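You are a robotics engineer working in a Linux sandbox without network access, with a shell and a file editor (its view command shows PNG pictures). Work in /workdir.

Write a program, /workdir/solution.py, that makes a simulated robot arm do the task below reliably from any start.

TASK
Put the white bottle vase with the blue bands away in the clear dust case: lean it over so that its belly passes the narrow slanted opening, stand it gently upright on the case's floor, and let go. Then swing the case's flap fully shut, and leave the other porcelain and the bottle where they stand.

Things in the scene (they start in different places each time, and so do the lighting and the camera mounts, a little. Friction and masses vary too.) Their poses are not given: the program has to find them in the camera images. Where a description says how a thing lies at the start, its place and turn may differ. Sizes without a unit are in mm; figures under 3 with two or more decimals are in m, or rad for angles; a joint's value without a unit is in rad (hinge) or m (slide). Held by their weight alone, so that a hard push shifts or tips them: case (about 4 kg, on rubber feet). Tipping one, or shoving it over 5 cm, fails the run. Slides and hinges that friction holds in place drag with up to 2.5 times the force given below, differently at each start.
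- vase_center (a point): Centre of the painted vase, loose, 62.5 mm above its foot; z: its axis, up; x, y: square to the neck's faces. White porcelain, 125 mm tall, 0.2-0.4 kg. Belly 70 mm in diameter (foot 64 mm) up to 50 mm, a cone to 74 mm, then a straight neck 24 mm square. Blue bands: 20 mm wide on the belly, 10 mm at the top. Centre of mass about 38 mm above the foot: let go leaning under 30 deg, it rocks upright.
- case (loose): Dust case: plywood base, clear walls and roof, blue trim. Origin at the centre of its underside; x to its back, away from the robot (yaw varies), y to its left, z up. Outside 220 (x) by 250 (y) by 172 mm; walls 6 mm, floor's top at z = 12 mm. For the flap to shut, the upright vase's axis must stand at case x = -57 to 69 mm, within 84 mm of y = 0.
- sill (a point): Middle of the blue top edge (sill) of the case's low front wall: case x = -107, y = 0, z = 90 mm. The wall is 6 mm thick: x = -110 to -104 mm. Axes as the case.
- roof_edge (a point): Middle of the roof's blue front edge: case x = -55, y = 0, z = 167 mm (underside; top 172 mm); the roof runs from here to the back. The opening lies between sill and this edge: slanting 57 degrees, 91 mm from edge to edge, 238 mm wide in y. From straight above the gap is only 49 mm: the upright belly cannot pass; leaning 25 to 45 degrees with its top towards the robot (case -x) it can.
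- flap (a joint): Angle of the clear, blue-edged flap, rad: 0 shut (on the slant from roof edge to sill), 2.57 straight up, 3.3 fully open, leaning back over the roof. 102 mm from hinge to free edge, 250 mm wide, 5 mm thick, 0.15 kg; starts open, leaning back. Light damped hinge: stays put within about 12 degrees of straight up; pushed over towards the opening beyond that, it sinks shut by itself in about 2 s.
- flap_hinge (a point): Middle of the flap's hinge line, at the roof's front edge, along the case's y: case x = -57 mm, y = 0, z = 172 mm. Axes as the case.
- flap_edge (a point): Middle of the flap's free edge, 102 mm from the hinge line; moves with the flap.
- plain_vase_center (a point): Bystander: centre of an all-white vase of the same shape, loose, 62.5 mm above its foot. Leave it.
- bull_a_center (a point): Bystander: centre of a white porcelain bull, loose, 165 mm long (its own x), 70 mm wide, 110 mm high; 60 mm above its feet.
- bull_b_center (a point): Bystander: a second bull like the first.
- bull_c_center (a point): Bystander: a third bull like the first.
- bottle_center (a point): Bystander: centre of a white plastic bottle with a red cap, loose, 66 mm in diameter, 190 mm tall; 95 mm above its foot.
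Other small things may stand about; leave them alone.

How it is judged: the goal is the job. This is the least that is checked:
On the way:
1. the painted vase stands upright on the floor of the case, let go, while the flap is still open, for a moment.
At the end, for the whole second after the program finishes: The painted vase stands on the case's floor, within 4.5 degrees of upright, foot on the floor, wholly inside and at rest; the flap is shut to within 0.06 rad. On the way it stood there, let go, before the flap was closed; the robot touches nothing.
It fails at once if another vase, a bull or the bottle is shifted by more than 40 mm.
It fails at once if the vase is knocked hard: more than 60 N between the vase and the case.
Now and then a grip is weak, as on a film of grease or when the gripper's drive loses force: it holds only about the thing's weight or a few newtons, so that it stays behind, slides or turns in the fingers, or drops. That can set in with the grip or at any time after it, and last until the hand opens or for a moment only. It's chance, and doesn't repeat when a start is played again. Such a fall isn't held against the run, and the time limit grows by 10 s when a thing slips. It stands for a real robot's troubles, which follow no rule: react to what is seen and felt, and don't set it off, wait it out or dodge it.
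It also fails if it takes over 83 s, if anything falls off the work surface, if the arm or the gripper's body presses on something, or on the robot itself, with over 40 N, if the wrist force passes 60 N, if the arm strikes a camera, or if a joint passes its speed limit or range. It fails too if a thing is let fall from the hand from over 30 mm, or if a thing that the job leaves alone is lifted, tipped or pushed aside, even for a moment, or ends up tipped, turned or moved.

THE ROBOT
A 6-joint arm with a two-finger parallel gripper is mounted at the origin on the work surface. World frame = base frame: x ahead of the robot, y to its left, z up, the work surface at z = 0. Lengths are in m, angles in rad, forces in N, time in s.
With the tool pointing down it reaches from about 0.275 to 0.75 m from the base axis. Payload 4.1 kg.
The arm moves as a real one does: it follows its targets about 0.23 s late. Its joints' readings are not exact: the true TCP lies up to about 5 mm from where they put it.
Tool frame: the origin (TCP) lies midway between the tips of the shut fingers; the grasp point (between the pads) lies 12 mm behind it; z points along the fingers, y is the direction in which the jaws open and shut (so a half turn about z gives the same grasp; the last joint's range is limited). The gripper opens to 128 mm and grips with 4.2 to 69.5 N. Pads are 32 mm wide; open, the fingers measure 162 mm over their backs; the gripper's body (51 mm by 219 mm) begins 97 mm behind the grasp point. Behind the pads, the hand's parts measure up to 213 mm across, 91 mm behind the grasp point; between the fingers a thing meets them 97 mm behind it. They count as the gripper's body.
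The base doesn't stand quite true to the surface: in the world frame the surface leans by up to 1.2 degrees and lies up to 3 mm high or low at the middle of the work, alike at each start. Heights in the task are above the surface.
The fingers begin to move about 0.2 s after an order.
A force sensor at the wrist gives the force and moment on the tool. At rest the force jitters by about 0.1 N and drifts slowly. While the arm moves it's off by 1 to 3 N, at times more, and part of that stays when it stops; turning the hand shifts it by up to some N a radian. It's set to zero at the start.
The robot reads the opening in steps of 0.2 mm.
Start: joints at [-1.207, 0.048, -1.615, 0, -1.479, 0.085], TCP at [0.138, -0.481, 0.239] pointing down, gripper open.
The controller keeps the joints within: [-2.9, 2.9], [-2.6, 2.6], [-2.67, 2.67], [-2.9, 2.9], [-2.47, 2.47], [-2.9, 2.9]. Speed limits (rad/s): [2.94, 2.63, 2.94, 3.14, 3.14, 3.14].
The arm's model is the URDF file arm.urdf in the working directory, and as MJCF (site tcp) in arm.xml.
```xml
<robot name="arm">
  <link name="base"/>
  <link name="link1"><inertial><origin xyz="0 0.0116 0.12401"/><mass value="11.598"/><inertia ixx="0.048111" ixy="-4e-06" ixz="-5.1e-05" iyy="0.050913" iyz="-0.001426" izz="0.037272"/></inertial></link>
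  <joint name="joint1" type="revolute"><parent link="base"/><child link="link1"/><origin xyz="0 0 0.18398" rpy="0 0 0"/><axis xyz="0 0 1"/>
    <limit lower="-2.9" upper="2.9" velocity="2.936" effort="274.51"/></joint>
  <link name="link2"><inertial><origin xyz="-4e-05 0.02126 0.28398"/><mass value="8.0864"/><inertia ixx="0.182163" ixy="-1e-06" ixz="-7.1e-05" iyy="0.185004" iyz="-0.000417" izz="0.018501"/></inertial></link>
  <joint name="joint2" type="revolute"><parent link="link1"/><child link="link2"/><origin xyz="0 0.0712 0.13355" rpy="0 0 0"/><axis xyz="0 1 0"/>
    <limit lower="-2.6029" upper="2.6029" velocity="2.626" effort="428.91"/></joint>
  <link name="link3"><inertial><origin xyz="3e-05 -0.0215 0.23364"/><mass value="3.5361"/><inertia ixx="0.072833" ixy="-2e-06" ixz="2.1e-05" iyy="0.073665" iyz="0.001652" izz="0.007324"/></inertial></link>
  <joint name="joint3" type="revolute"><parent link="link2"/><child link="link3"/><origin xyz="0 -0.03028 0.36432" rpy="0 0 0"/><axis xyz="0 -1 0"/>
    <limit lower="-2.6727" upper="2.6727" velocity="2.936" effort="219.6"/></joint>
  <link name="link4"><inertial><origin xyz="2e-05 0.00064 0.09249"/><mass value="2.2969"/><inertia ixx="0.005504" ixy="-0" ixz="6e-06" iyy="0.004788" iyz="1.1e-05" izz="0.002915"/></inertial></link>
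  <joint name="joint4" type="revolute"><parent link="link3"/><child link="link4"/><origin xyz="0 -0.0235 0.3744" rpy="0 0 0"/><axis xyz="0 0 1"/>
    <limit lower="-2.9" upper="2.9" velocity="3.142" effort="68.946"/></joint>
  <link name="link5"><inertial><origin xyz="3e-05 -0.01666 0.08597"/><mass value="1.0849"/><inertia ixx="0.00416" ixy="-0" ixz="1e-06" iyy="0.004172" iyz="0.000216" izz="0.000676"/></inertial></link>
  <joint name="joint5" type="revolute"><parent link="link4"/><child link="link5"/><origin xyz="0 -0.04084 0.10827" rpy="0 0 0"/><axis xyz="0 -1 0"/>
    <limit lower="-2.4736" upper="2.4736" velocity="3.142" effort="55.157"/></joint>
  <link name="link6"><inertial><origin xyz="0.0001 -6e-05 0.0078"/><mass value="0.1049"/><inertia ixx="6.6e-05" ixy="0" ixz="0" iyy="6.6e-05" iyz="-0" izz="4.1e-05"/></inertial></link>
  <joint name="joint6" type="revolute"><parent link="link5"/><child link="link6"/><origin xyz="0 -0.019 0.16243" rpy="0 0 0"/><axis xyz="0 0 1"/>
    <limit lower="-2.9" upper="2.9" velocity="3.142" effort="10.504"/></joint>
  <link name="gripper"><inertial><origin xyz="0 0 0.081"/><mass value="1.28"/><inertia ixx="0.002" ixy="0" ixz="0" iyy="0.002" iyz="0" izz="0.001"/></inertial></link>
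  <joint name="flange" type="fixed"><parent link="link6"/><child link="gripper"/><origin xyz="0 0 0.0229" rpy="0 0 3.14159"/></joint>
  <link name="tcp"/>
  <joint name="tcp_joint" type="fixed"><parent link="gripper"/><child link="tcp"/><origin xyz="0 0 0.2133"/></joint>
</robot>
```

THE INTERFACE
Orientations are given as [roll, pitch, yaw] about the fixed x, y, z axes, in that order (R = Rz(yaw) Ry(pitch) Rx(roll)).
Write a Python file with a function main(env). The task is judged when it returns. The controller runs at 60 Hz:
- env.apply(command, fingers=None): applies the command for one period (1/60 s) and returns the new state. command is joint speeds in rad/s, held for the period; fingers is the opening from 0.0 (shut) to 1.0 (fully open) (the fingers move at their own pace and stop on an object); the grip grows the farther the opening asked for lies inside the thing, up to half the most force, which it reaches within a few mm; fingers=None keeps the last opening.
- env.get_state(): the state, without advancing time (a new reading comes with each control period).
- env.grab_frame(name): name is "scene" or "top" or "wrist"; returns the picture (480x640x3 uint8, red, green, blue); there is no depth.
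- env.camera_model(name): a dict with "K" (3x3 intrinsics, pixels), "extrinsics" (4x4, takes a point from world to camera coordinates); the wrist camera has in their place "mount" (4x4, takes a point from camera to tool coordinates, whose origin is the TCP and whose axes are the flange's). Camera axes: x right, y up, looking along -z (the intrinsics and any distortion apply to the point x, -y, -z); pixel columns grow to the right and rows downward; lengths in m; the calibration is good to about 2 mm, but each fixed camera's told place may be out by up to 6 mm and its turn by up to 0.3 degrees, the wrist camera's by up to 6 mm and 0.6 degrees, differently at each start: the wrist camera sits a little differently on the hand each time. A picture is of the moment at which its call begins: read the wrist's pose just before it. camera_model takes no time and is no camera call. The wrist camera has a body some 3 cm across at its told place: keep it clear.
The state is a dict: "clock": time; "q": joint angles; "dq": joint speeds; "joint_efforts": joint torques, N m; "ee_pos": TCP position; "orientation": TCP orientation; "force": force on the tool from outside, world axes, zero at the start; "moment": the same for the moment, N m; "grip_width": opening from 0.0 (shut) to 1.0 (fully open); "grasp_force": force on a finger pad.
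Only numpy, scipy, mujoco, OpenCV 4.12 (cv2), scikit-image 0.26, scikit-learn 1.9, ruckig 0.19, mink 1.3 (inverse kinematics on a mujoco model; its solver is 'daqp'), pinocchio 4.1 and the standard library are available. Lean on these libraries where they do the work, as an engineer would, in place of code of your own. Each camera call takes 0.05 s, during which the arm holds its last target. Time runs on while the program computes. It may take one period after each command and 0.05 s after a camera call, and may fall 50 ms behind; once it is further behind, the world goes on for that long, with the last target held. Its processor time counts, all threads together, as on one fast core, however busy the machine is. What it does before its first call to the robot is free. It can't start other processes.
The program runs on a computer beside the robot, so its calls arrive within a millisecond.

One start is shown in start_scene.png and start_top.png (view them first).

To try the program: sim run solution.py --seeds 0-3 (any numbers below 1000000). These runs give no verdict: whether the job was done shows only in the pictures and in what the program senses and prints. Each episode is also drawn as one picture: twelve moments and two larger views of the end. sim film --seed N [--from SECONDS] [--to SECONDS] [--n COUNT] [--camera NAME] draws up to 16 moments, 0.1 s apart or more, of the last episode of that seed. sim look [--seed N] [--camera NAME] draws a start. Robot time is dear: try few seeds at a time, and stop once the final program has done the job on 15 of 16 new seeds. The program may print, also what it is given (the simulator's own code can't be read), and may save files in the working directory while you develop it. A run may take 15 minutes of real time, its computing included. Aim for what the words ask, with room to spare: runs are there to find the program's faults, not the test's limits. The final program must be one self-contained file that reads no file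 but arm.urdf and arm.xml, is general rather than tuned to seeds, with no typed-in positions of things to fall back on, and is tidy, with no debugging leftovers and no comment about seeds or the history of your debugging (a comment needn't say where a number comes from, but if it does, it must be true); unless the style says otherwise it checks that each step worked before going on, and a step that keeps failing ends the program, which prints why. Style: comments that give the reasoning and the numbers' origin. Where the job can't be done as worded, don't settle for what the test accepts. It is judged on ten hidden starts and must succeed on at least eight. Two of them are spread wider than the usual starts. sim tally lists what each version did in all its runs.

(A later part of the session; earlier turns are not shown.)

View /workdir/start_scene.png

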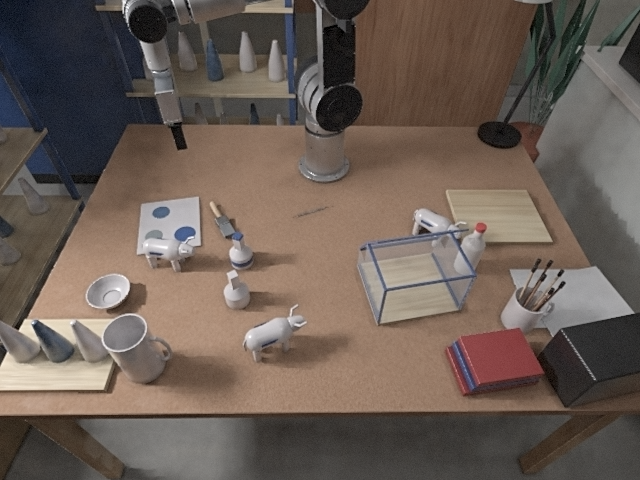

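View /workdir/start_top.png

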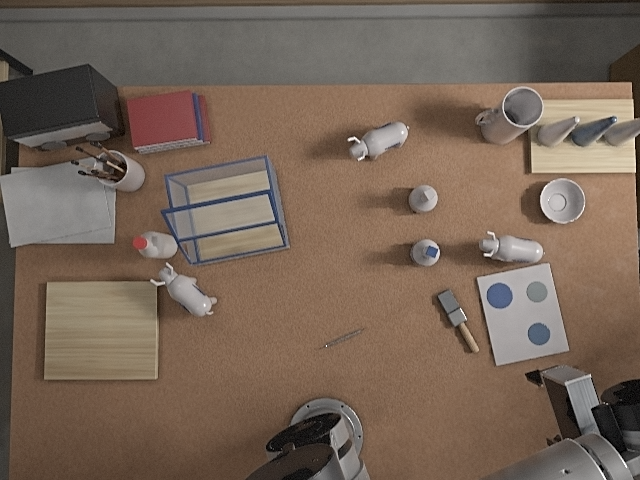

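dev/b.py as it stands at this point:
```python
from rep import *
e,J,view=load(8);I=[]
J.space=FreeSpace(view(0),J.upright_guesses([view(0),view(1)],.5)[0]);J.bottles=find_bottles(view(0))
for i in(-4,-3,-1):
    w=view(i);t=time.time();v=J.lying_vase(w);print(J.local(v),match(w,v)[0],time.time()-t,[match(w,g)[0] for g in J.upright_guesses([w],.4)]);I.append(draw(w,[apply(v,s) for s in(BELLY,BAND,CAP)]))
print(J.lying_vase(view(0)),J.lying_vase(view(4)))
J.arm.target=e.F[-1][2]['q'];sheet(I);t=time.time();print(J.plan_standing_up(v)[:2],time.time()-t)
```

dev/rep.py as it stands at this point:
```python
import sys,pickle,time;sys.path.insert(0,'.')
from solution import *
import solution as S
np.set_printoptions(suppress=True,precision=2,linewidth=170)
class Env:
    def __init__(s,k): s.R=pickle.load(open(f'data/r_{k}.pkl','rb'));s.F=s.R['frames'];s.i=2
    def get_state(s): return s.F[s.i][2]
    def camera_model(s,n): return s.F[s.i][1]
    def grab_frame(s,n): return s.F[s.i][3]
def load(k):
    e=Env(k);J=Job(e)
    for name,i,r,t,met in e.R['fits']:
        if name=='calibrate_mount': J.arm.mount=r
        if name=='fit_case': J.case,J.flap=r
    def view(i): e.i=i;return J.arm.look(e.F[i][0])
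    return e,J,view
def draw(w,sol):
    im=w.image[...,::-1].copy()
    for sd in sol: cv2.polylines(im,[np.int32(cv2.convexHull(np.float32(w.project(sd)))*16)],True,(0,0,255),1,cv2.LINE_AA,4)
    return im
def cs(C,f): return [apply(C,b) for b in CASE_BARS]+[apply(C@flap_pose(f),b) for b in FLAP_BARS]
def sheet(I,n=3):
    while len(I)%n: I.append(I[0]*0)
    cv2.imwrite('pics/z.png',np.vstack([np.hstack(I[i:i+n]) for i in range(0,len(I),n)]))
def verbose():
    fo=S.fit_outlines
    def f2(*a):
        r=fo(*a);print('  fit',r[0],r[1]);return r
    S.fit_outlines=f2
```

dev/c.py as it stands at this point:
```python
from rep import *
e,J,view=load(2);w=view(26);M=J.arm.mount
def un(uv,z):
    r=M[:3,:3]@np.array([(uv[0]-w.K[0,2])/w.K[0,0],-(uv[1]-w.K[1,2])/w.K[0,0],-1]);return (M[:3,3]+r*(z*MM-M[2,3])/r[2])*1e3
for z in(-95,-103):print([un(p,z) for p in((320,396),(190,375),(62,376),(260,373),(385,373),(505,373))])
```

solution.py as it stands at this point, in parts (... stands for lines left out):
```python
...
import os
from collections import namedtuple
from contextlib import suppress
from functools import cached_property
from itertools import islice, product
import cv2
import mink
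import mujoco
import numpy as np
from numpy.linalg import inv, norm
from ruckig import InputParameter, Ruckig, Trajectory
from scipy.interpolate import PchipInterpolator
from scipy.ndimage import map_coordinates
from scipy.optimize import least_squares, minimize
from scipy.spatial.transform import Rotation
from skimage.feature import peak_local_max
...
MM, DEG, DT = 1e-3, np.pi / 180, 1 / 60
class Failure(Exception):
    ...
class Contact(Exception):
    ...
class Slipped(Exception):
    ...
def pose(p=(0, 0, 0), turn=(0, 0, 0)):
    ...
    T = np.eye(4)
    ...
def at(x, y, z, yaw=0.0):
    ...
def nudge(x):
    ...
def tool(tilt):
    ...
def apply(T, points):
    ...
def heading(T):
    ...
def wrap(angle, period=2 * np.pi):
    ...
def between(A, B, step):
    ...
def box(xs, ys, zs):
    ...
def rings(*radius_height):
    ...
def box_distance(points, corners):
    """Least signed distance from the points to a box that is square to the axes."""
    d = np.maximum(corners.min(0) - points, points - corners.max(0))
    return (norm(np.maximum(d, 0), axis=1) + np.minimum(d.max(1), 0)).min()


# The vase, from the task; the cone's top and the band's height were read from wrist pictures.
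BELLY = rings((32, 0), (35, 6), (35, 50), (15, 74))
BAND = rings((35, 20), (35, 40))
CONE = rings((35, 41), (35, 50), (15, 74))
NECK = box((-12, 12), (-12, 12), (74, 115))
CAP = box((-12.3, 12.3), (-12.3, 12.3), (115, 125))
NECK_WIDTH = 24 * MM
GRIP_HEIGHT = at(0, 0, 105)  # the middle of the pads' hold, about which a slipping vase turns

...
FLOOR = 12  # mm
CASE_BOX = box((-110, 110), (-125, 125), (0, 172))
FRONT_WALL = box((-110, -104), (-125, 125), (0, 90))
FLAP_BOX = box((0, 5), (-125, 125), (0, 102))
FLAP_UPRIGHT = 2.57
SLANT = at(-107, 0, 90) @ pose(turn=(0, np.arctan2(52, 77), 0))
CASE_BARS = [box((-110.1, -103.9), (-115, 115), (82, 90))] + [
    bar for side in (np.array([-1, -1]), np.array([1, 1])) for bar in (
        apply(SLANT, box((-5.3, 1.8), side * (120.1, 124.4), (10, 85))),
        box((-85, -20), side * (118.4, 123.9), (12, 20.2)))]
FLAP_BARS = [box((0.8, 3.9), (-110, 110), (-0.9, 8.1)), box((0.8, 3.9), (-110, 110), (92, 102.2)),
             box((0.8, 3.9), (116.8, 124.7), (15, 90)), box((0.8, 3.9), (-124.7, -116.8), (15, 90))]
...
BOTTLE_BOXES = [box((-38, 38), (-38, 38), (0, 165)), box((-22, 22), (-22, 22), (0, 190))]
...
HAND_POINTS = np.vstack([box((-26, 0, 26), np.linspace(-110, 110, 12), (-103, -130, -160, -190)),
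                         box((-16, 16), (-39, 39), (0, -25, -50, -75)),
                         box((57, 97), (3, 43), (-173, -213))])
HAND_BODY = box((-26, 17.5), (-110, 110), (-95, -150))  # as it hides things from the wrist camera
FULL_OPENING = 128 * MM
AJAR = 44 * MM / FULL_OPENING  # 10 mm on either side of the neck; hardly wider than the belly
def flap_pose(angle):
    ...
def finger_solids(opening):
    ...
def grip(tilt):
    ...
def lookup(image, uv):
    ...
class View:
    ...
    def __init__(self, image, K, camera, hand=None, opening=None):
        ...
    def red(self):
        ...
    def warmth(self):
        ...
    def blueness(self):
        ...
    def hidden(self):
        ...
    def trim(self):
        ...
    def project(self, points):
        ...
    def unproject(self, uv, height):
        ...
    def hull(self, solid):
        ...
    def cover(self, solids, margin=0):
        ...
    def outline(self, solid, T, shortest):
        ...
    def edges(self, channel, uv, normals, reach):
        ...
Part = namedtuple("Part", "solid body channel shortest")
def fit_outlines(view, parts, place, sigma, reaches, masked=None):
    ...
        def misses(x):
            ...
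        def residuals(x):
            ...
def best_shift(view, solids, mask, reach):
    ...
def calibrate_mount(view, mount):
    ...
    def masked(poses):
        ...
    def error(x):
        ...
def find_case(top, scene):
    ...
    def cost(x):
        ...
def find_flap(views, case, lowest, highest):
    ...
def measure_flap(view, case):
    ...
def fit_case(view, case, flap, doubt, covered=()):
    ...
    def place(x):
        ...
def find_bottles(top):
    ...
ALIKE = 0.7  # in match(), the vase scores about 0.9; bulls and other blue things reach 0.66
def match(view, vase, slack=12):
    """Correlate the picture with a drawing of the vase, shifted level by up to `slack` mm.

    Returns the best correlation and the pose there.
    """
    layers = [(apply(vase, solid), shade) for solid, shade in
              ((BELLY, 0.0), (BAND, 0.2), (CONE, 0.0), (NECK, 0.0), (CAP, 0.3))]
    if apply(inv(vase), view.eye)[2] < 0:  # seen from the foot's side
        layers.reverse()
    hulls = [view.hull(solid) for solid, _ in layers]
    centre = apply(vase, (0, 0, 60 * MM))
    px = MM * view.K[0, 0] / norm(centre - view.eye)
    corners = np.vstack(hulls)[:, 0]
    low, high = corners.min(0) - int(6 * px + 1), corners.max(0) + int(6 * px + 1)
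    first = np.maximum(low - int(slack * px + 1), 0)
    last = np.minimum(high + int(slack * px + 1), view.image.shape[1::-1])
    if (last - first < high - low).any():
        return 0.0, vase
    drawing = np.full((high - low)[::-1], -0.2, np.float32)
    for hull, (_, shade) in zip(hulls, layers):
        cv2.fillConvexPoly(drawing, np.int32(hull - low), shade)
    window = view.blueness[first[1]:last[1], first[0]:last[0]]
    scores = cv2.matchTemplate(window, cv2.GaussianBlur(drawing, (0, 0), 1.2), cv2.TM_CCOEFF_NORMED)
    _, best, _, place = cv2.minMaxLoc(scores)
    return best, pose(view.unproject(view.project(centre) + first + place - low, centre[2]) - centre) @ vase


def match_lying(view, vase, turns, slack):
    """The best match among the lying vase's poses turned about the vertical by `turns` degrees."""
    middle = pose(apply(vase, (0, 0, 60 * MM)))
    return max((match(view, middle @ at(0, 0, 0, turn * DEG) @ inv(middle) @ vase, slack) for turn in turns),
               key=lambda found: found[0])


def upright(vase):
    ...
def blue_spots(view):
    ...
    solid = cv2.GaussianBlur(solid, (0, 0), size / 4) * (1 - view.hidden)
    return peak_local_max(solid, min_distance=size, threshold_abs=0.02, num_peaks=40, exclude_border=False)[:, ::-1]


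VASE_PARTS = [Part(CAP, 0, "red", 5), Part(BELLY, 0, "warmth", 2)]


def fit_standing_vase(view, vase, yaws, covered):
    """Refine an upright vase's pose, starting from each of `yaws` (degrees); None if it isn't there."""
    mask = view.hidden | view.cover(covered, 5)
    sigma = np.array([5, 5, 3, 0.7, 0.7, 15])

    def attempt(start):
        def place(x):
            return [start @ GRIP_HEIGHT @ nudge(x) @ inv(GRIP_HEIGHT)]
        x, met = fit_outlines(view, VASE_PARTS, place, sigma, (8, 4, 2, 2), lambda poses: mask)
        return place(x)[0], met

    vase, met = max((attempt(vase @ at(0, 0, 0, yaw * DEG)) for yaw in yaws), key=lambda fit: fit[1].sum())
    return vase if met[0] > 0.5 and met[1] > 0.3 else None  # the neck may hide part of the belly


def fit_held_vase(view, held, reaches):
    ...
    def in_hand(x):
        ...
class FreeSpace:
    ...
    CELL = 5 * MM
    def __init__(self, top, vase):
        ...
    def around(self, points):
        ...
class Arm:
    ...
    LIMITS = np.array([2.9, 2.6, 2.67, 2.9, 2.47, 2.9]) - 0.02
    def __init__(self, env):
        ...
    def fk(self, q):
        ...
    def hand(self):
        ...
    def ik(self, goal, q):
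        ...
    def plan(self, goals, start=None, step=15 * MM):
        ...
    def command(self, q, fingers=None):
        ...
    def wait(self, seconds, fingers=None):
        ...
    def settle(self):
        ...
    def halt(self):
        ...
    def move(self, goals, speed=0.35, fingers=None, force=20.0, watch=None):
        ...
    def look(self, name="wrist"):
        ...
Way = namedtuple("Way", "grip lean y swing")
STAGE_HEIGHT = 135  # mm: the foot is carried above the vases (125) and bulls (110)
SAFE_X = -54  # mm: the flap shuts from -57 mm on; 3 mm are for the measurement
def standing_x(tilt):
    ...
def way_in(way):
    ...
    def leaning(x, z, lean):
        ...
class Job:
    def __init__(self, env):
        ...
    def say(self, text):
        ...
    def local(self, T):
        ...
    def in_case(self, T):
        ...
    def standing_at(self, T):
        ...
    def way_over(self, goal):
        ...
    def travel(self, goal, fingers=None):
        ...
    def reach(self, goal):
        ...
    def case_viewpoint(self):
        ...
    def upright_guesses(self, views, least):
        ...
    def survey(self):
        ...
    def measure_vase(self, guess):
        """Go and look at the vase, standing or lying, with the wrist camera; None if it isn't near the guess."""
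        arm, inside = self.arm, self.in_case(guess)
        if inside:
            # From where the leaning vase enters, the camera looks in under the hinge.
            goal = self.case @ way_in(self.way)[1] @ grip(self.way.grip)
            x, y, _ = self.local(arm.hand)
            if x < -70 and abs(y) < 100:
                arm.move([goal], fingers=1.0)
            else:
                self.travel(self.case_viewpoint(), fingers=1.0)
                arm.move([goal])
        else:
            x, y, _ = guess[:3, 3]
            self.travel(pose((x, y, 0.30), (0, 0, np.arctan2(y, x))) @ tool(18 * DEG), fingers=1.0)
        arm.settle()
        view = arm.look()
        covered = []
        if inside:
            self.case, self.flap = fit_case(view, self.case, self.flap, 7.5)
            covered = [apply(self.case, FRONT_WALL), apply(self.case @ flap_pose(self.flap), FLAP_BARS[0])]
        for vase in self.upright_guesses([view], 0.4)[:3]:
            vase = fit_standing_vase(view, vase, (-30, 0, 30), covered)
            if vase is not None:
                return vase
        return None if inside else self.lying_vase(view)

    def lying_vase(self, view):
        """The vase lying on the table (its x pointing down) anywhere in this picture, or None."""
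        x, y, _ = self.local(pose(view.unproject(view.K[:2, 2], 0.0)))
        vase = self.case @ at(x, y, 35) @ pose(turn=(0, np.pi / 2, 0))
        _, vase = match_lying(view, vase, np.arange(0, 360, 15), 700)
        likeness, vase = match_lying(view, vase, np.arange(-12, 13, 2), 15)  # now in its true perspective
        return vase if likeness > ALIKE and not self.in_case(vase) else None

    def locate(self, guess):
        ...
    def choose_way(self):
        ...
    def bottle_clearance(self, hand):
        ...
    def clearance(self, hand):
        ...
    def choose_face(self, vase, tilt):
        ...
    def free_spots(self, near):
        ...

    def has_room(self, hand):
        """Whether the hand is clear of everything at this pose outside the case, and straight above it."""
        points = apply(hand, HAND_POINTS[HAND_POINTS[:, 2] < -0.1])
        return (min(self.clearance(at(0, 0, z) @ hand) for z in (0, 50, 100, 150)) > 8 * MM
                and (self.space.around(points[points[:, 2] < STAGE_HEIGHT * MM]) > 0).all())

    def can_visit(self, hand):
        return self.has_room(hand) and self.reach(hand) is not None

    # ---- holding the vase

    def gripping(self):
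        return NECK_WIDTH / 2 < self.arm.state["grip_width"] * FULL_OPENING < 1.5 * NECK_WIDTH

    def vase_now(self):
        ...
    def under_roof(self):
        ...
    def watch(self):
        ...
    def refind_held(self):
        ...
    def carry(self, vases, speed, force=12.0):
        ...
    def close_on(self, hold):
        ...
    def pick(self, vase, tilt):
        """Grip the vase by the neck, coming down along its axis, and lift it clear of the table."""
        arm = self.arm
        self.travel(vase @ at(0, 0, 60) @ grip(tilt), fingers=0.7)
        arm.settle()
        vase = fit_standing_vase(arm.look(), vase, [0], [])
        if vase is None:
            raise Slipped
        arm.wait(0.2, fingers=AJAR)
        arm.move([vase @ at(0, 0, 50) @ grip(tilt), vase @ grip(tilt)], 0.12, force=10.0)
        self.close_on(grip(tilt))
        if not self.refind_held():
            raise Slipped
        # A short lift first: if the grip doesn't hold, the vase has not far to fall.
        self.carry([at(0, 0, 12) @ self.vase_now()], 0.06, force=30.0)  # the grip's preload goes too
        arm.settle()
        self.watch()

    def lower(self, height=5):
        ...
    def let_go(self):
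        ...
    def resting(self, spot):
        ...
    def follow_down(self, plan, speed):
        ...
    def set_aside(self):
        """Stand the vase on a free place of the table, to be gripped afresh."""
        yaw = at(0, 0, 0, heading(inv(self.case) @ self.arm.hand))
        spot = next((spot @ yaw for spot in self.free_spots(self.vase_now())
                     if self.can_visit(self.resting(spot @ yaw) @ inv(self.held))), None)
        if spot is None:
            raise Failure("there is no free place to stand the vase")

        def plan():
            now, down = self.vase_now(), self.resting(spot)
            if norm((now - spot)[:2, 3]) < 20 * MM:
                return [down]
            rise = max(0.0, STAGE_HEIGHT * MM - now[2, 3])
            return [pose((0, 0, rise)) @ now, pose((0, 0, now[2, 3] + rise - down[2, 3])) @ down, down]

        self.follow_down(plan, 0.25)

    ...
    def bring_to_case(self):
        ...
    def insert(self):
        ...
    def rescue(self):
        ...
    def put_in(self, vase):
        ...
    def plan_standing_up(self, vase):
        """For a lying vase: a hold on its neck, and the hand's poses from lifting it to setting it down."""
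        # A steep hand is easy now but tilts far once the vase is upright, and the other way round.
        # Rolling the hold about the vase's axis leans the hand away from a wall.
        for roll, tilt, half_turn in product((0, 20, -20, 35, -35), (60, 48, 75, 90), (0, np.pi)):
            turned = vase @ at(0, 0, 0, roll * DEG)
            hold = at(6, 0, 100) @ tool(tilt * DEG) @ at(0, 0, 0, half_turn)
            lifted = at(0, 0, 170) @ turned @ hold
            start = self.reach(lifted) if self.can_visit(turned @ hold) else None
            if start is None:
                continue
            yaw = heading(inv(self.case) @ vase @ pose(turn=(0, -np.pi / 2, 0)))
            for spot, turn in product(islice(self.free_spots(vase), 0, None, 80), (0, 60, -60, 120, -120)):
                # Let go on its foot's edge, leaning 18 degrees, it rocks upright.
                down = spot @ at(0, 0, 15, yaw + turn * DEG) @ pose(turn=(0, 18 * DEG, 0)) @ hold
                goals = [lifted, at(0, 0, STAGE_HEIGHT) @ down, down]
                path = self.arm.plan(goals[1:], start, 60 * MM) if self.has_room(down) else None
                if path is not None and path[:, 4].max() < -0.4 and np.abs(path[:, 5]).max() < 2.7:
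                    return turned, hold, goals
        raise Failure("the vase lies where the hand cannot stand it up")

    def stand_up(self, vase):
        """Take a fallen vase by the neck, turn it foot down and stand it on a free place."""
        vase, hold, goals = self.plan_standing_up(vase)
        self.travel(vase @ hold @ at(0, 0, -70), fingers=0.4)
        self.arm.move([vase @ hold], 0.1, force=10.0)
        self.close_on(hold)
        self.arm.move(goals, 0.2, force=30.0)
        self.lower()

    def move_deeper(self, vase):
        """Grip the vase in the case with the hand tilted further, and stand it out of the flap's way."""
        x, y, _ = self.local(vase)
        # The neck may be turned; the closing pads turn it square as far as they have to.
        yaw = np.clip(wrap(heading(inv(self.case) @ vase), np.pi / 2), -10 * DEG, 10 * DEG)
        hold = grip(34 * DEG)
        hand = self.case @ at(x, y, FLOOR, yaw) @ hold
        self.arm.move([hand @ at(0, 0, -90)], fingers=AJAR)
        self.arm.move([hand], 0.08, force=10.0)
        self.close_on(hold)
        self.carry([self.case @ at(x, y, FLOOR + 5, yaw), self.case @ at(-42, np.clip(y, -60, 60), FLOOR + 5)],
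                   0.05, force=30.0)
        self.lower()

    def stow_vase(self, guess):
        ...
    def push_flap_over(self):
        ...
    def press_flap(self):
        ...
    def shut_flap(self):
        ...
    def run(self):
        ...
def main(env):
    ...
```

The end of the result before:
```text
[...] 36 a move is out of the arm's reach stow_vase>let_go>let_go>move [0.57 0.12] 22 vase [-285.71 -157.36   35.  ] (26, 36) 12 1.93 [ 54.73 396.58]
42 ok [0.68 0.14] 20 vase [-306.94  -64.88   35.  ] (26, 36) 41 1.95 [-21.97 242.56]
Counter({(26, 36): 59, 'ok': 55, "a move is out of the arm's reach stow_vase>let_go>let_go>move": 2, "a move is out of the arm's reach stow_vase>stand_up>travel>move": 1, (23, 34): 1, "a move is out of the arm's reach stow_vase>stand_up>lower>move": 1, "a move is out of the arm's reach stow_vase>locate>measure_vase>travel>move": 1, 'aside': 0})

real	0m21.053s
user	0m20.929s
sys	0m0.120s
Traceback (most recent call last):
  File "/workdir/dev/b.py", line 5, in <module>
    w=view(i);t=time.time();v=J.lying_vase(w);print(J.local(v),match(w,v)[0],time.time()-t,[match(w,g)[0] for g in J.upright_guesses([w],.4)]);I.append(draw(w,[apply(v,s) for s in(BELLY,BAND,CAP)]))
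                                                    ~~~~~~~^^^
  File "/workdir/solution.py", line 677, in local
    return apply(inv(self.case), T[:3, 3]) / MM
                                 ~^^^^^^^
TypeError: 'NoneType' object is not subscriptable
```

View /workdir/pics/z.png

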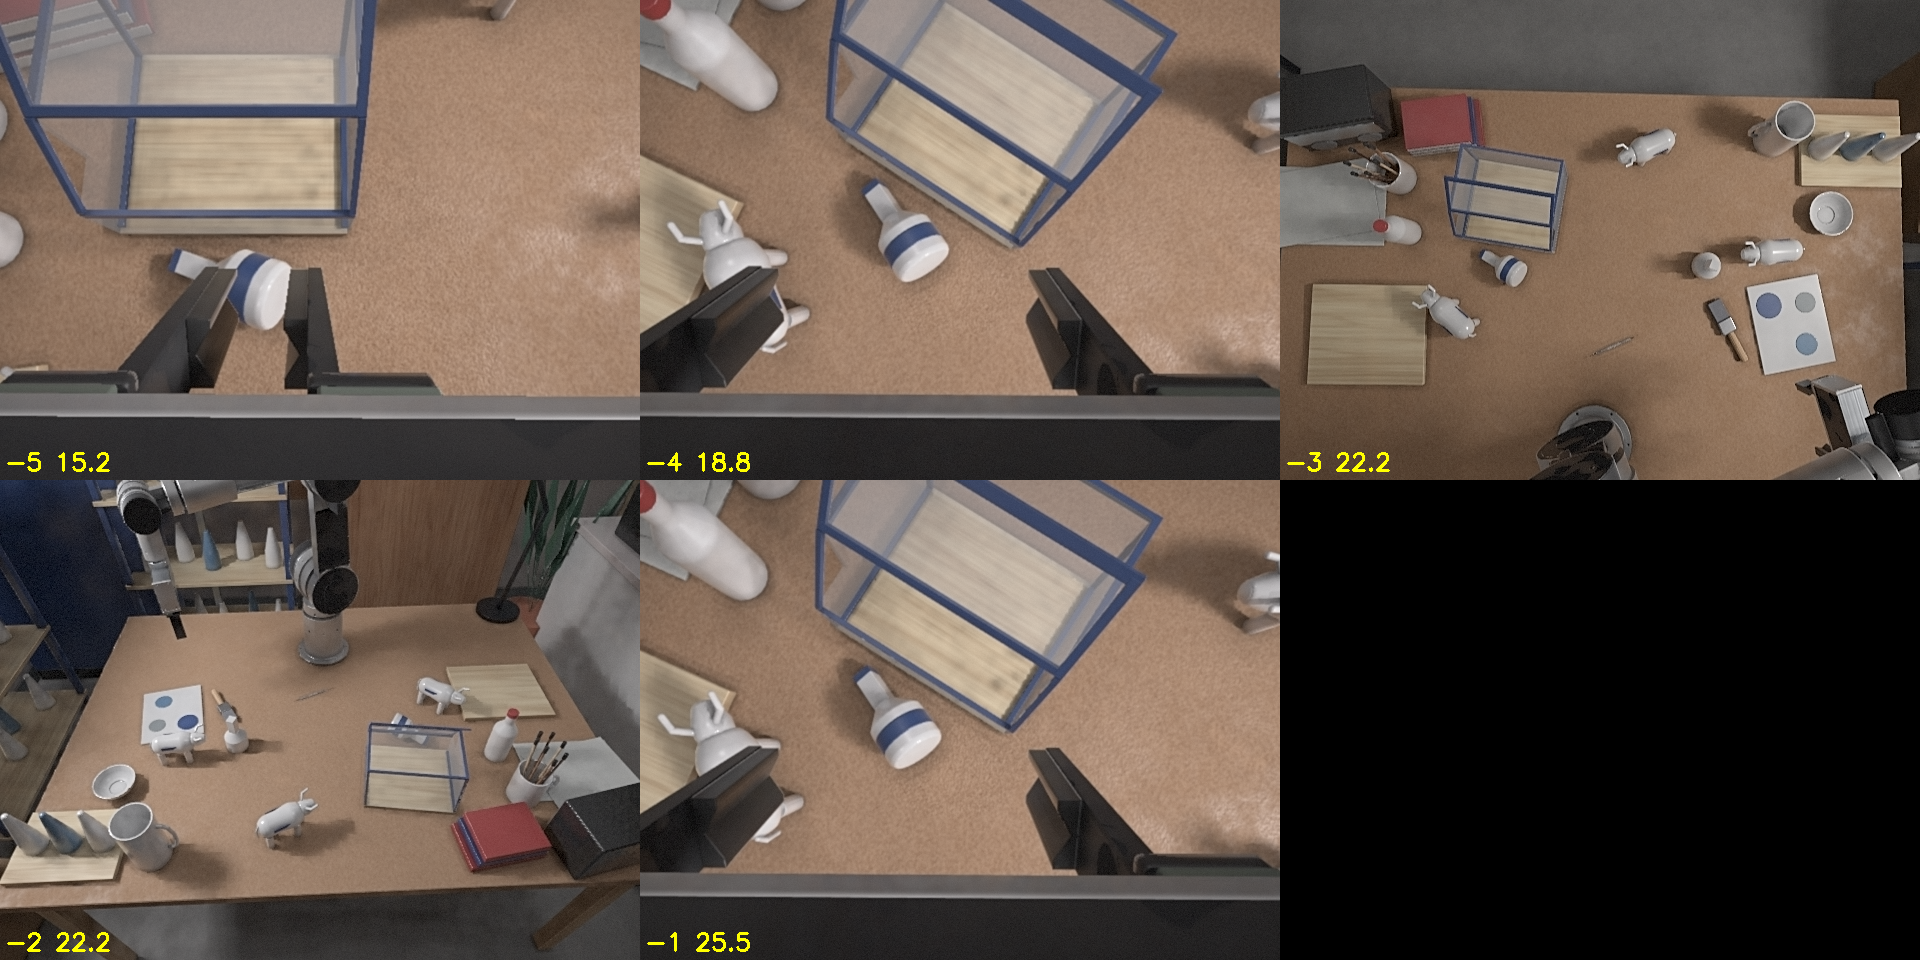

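```bash
cd /workdir; python - <<'E'
exec(open('dev/ed.py').read())
rep("((BELLY, 0.0), (BAND, 0.2)","((FOOT, 0.0), (BAND, 0.2)")
rep("BAND = rings","FOOT = rings((32, 0), (35, 6), (35, 19))\nBAND = rings")
rep("view.eye)[2] < 0:  # seen from the foot's side","view.eye)[2] < 30 * MM:  # seen from the foot's side of the band")
cut("            lifted = at(0, 0, 170)","        raise Failure(\"the vase lies where",'''            hand = turned @ hold
            start = self.reach(hand @ at(0, 0, -70)) if self.has_room(hand) else None
            if start is None or self.arm.plan([hand], start) is None:
                continue
            yaw = heading(inv(self.case) @ vase @ pose(turn=(0, -np.pi / 2, 0)))
            for spot, turn in product(islice(self.free_spots(vase), 0, None, 80), (0, 60, -60, 120, -120)):
                # Let go on its foot's edge, leaning 18 degrees, it rocks upright.
                down = spot @ at(0, 0, 15, yaw + turn * DEG) @ pose(turn=(0, 18 * DEG, 0)) @ hold
                goals = [at(0, 0, 200) @ hand, at(0, 0, STAGE_HEIGHT) @ down, down]
                away = at(0, 0, -12) @ down @ at(0, 0, -100)
                if not self.has_room(down):
                    continue
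                path = self.arm.plan(goals + [at(0, 0, -12) @ down, away, at(0, 0, 160) @ away], start, 60 * MM)
                if (path is not None and path[:, 4].max() < -0.4 and np.abs(path[:, 5]).max() < 2.7
                        and min(self.clearance(self.arm.fk(q)) for q in path) > 8 * MM):
                    return turned, hold, goals
''')
rep('''    def can_visit(self, hand):
        return self.has_room(hand) and self.reach(hand) is not None

''','')
rep('''        spot = next((spot @ yaw for spot in self.free_spots(self.vase_now())
                     if self.can_visit(self.resting(spot @ yaw) @ inv(self.held))), None)
        if spot is None:
            raise''','''        for spot in (spot @ yaw for spot in self.free_spots(self.vase_now())):
            hand = self.resting(spot) @ inv(self.held)
            if self.has_room(hand) and self.reach(at(0, 0, -16) @ hand @ at(-10, 0, -10)) is not None:
                break
        else:
            raise''')
rep("self.reach(at(0, 0, -16) @ hand @ at(-10, 0, -10))","self.reach(at(0, 0, -16) @ hand)")
save()
E
export OPENBLAS_NUM_THREADS=1; python dev/mock.py 60 120 lie > data/m0.txt 2>&1 & python dev/mock.py 0 60 lie > data/m3.txt 2>&1; wait; cat data/m[03].txt; python dev/b.py
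```

```text
66 the vase lies where the hand cannot stand it up stow_vase>stand_up>plan_standing_up [0.71 0.21] -17 vase [-247.19   72.64   35.  ] (26, 36) 4 1.5 [213.64 125.78]
76 ok [0.69 0.31] 12 vase [-289.82  -95.06   35.  ] (18, 29) 48 1.95 [18.05  4.8 ]
98 the vase lies where the hand cannot stand it up stow_vase>stand_up>plan_standing_up [0.72 0.26] -17 vase [-277.72  -81.75   35.  ] (26, 36) 5 1.5 [209.1  134.71]
Counter({'ok': 58, (26, 36): 58, 'the vase lies where the hand cannot stand it up stow_vase>stand_up>plan_standing_up': 2, (18, 29): 1, (23, 34): 1, 'aside': 0})
24 the vase lies where the hand cannot stand it up stow_vase>stand_up>plan_standing_up [0.6  0.13] 7 vase [-196.35   46.11   35.  ] (23, 34) 3 1.31 [246.   354.36]
Counter({'ok': 59, (26, 36): 59, 'the vase lies where the hand cannot stand it up stow_vase>stand_up>plan_standing_up': 1, (23, 34): 1, 'aside': 0})
Traceback (most recent call last):
  File "/workdir/dev/b.py", line 5, in <module>
    w=view(i);t=time.time();v=J.lying_vase(w);print(J.local(v),match(w,v)[0],time.time()-t,[match(w,g)[0] for g in J.upright_guesses([w],.4)]);I.append(draw(w,[apply(v,s) for s in(BELLY,BAND,CAP)]))
                                                    ~~~~~~~^^^
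  File "/workdir/solution.py", line 678, in local
    return apply(inv(self.case), T[:3, 3]) / MM
                                 ~^^^^^^^
TypeError: 'NoneType' object is not subscriptable
```

```bash
cd /workdir; cat > dev/c.py <<'E'
from rep import *
e,J,view=load(8);I=[]
for i in(-4,-3,-1):
    w=view(i)
    x, y, _ = J.local(pose(w.unproject(w.K[:2, 2], 0.0)))
    v = J.case @ at(x, y, 35) @ pose(turn=(0, np.pi / 2, 0))
    s,v=match_lying(w,v,np.arange(0,360,15),700);print(s,J.local(v));s,v=match_lying(w,v,np.arange(-12,13,2),15);print(s,J.local(v))
    I.append(draw(w,[apply(v,s) for s in(BELLY,BAND,CAP)]))
sheet(I)
E
python dev/c.py
```

View /workdir/pics/z.png

```text
0.713544487953186 [-156.23    3.91   34.9 ]
0.6940356492996216 [-156.74    7.23   34.89]
0.7952814698219299 [-172.55  -52.96   35.14]
0.8797237277030945 [-178.72  -54.8    35.21]
0.7078586220741272 [-156.46    4.41   34.99]
0.6838692426681519 [-153.18    4.84   34.96]
```

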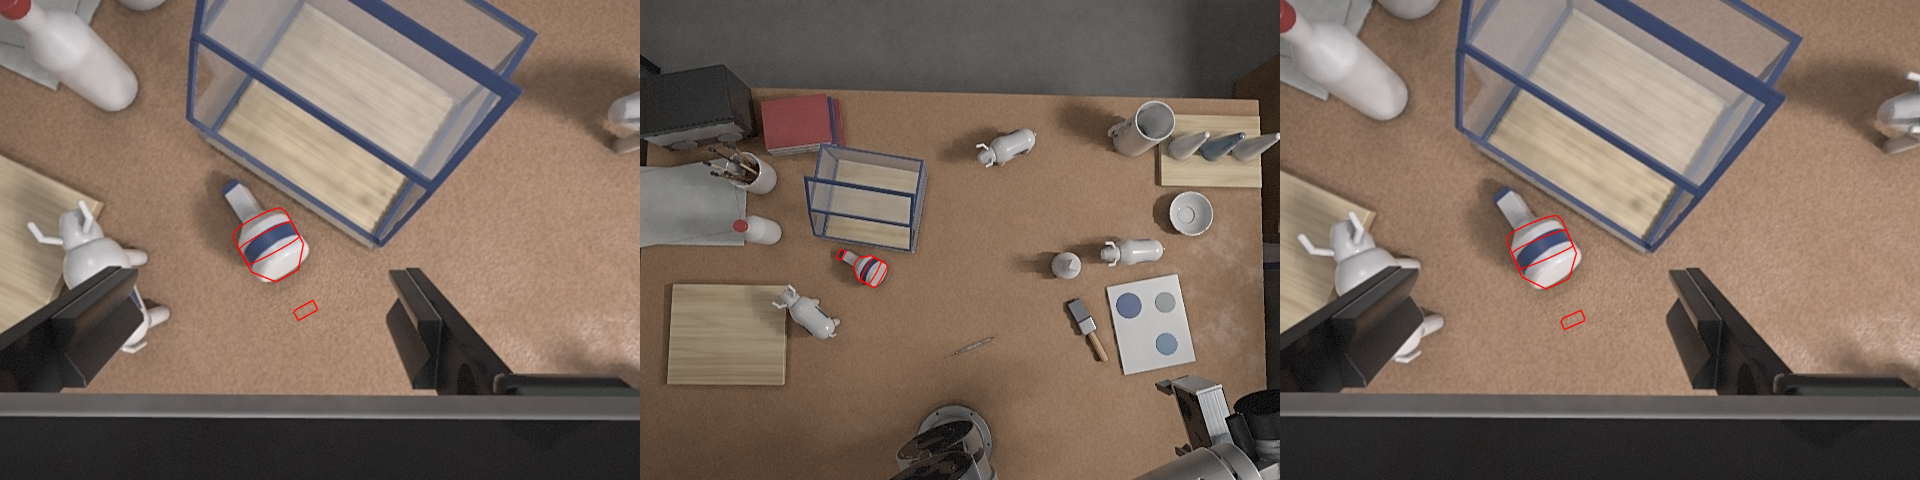

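```bash
cd /workdir; python - <<'E'
exec(open('dev/ed.py').read())
rep('''    scores = cv2.matchTemplate(window, cv2.GaussianBlur(drawing, (0, 0), 1.2), cv2.TM_CCOEFF_NORMED)
    _, best, _, place = cv2.minMaxLoc(scores)''','''    # Only the vase and a 6 mm rim count; for a search of the whole picture that would be too slow.
    rim = cv2.dilate(np.uint8(drawing > -0.1), np.ones((2 * int(6 * px + 1) + 1,) * 2, np.uint8))
    scores = cv2.matchTemplate(window, cv2.GaussianBlur(drawing, (0, 0), 1.2), cv2.TM_CCOEFF_NORMED,
                               mask=rim if slack < 50 else None)
    _, best, _, place = cv2.minMaxLoc(np.nan_to_num(scores, posinf=0))''')
rep('''    middle = pose(apply(vase, (0, 0, 60 * MM)))''','''    middle = pose(apply(vase, (0, 0, 30 * MM)))''')
rep('''        likeness, vase = match_lying(view, vase, np.arange(-12, 13, 2), 15)  # now in its true perspective
''','''        # Now in its true perspective, and either way round: the belly alone looks much the same.
        _, vase = match_lying(view, vase, (-10, 0, 10, 170, 180, 190), 20)
        likeness, vase = match_lying(view, vase, np.arange(-8, 9, 2), 8)
''')
save()
E
python dev/b.py; cat > dev/c.py <<'E'
from rep import *
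e,J,view=load(2);t0=view(0);a=[];b=[];c=[]
for i in list(range(1,9))+list(range(10,34)):
    im=cv2.imread(f'pics/look_{i}.png')[...,::-1];w=View(im,t0.K,inv(e.F[0][1]['extrinsics']));J.case=find_case(w,w)
    g=J.upright_guesses([w],0.1);a.append(match(w,g[0])[0]);b.append(match(w,g[1])[0]);c.append(J.lying_vase(w) is None)
print(min(a),max(b),np.mean(c))
for k in (2,4,5,6,7,9,10):
    e,J,view=load(k);V=[view(0),view(1)];print(k,[np.array([match(w,g)[0] for w in V]) for g in J.upright_guesses(V,.1)[:2]],end=' ')
    for f in e.R['fits']:
        if f[0]=='fit_standing_vase' and f[2] is not None: w=view(f[1]);print(np.array([match(w,g)[0] for g in J.upright_guesses([w],.1)[:2]]),end='')
    print()
E
python dev/c.py
```

View /workdir/pics/z.png

```text
[-182.87  -54.2    35.48] 0.7860932350158691 0.19810128211975098 [0.7532625198364258, 0.7520279884338379, 0.5132389664649963, 0.4430772364139557, 0.42643028497695923]
[-177.6   -55.53   35.21] 0.8548827767372131 0.15304112434387207 [0.8020005226135254, 0.7929351925849915, 0.5229460597038269, 0.5016289949417114, 0.4701409935951233, 0.45362192392349243, 0.4524604082107544, 0.4296207129955292, 0.41288793087005615]
[-184.74  -54.77   35.6 ] 0.7744066715240479 0.20422053337097168 [0.7554076313972473, 0.7474929094314575, 0.5143999457359314, 0.44431039690971375, 0.4293164014816284]
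None None
0.8912748098373413 0.6012824177742004 0.125
2 [array([0.95, 0.86]), array([0.51, 0.45])] [0.97 0.45][0.98]
4 [array([0.96, 0.84]), array([0.5 , 0.33])] [0.95 0.43][0.93]
5 [array([0.97, 0.88]), array([0.59, 0.41])] [0.98 0.44][0.97 0.49]
6 [array([0.95, 0.87]), array([0.51, 0.38])] [0.95][0.93][0.75 0.35]
7 [array([0.96, 0.85]), array([0.5 , 0.33])] [0.95 0.43][0.93][0.95 0.42][0.93][0.78 0.29]
9 [array([0.94, 0.84]), array([0.49, 0.51])] [0.98 0.56][0.97][0.97 0.52][0.98 0.31][0.76 0.24]
10 [array([0.94, 0.91]), array([0.46, 0.56])] [0.97 0.43][0.95 0.29][0.53 0.38]
Traceback (most recent call last):
  File "/workdir/dev/b.py", line 7, in <module>
    J.arm.target=e.F[-1][2]['q'];sheet(I);t=time.time();print(J.plan_standing_up(v)[:2],time.time()-t)
                                                              ~~~~~~~~~~~~~~~~~~^^^
  File "/workdir/solution.py", line 1082, in plan_standing_up
    raise Failure("the vase lies where the hand cannot stand it up")
solution.Failure: the vase lies where the hand cannot stand it up
```

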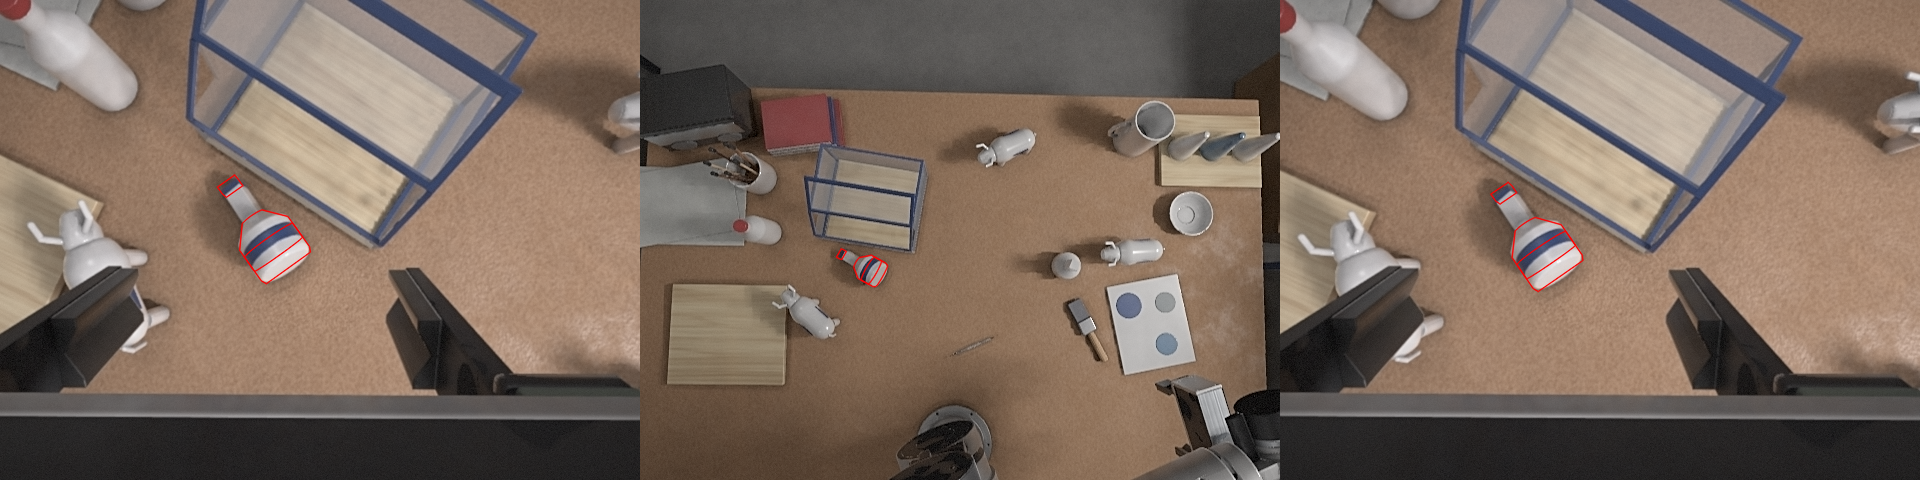

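```bash
cd /workdir; python - <<'E'
exec(open('dev/ed.py').read())
rep('''        likeness, vase = match_lying(view, vase, np.arange(-8, 9, 2), 8)
        return vase if likeness > ALIKE and not self.in_case(vase) else None
''','''        # It rests either on its belly or, tipped 15 degrees further, on shoulder and neck.
        shoulder = at(35, 0, 50)
        tipped = vase @ shoulder @ pose(turn=(0, 15 * DEG, 0)) @ inv(shoulder)
        likeness, vase = max((match_lying(view, V, np.arange(-8, 9, 2), 15) for V in (vase, tipped)),
                             key=lambda found: found[0])
        return vase if likeness > ALIKE and not self.in_case(vase) else None
''')
rep('''            hold = at(6, 0, 100) @ tool(tilt * DEG) @ at(0, 0, 0, half_turn)
            hand = turned @ hold
            start = self.reach(hand @ at(0, 0, -70)) if self.has_room(hand) else None
''','''            hold = at(6, 0, 97) @ tool(tilt * DEG) @ at(0, 0, 0, half_turn)
            lowest = apply(inv(self.case) @ turned @ hold, HAND_POINTS)[:, 2].min() / MM
            back = max(0.0, 4 - lowest)  # mm that the fingers stay back, to keep off the table
            hold = at(-back, 0, 0) @ hold
            hand = turned @ hold
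            start = self.reach(hand @ at(0, 0, -70)) if back < 10 and self.has_room(hand) else None
''')
rep("fingers=0.4)","fingers=AJAR)")
rep("(60, 48, 75, 90), (0, np.pi))","(60, 48, 75, 90, 105), (0, np.pi))")
save()
E
sed -i 's/^J.arm.target=e.F\[-1\]\[2\].*/J.arm.target=e.F[-1][2]["q"];sheet(I)\nfor r in (0,20,-20,35,-35): print(r,[(round(J.clearance(h)*1e3),bool(J.has_room(h)),round(apply(inv(J.case)@h,HAND_POINTS)[:,2].min()*1e3)) for h in (v@at(0,0,0,r*DEG)@at(6,0,97)@tool(t*DEG) for t in(48,60,75,90,105))])\nt=time.time();print(J.plan_standing_up(v)[:2],time.time()-t)/' dev/b.py; python dev/b.py; sed -i 's/c.append(J.lying_vase(w) is None)/v=J.lying_vase(w);c.append(0 if v is None else match(w,v)[0])/; s/np.mean(c)/max(c)/' dev/c.py; python dev/c.py | head -1
```

View /workdir/pics/z.png

```text
[-181.62  -52.55   47.32] 0.9454302191734314 0.19020652770996094 [0.7532625198364258, 0.7520279884338379, 0.5132389664649963, 0.4430772364139557, 0.42643028497695923]
[-176.92  -54.54   47.05] 0.9432020783424377 0.1479029655456543 [0.8020005226135254, 0.7929351925849915, 0.5229460597038269, 0.5016289949417114, 0.4701409935951233, 0.45362192392349243, 0.4524604082107544, 0.4296207129955292, 0.41288793087005615]
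[-181.65  -52.8    47.41] 0.9477635025978088 0.19118380546569824 [0.7554076313972473, 0.7474929094314575, 0.5143999457359314, 0.44431039690971375, 0.4293164014816284]
None None
0 [(-64, False, 3), (-65, False, 5), (-67, False, 8), (-64, False, 12), (-54, False, 16)]
20 [(-65, False, -9), (-82, False, -7), (-84, False, -4), (-82, False, 0), (-79, False, 3)]
-20 [(-43, False, -8), (-43, False, -6), (-42, False, -3), (-33, False, 0), (-23, False, 4)]
35 [(-54, False, -21), (-75, False, -14), (-83, False, -12), (-86, False, -8), (-86, False, -5)]
-35 [(-33, False, -18), (-28, False, -14), (-26, False, -11), (-18, False, -8), (-7, False, -4)]
0.8912748098373413 0.6012824177742004 0.7463187575340271
Traceback (most recent call last):
  File "/workdir/dev/b.py", line 9, in <module>
    t=time.time();print(J.plan_standing_up(v)[:2],time.time()-t)
                        ~~~~~~~~~~~~~~~~~~^^^
  File "/workdir/solution.py", line 1089, in plan_standing_up
    raise Failure("the vase lies where the hand cannot stand it up")
solution.Failure: the vase lies where the hand cannot stand it up
```

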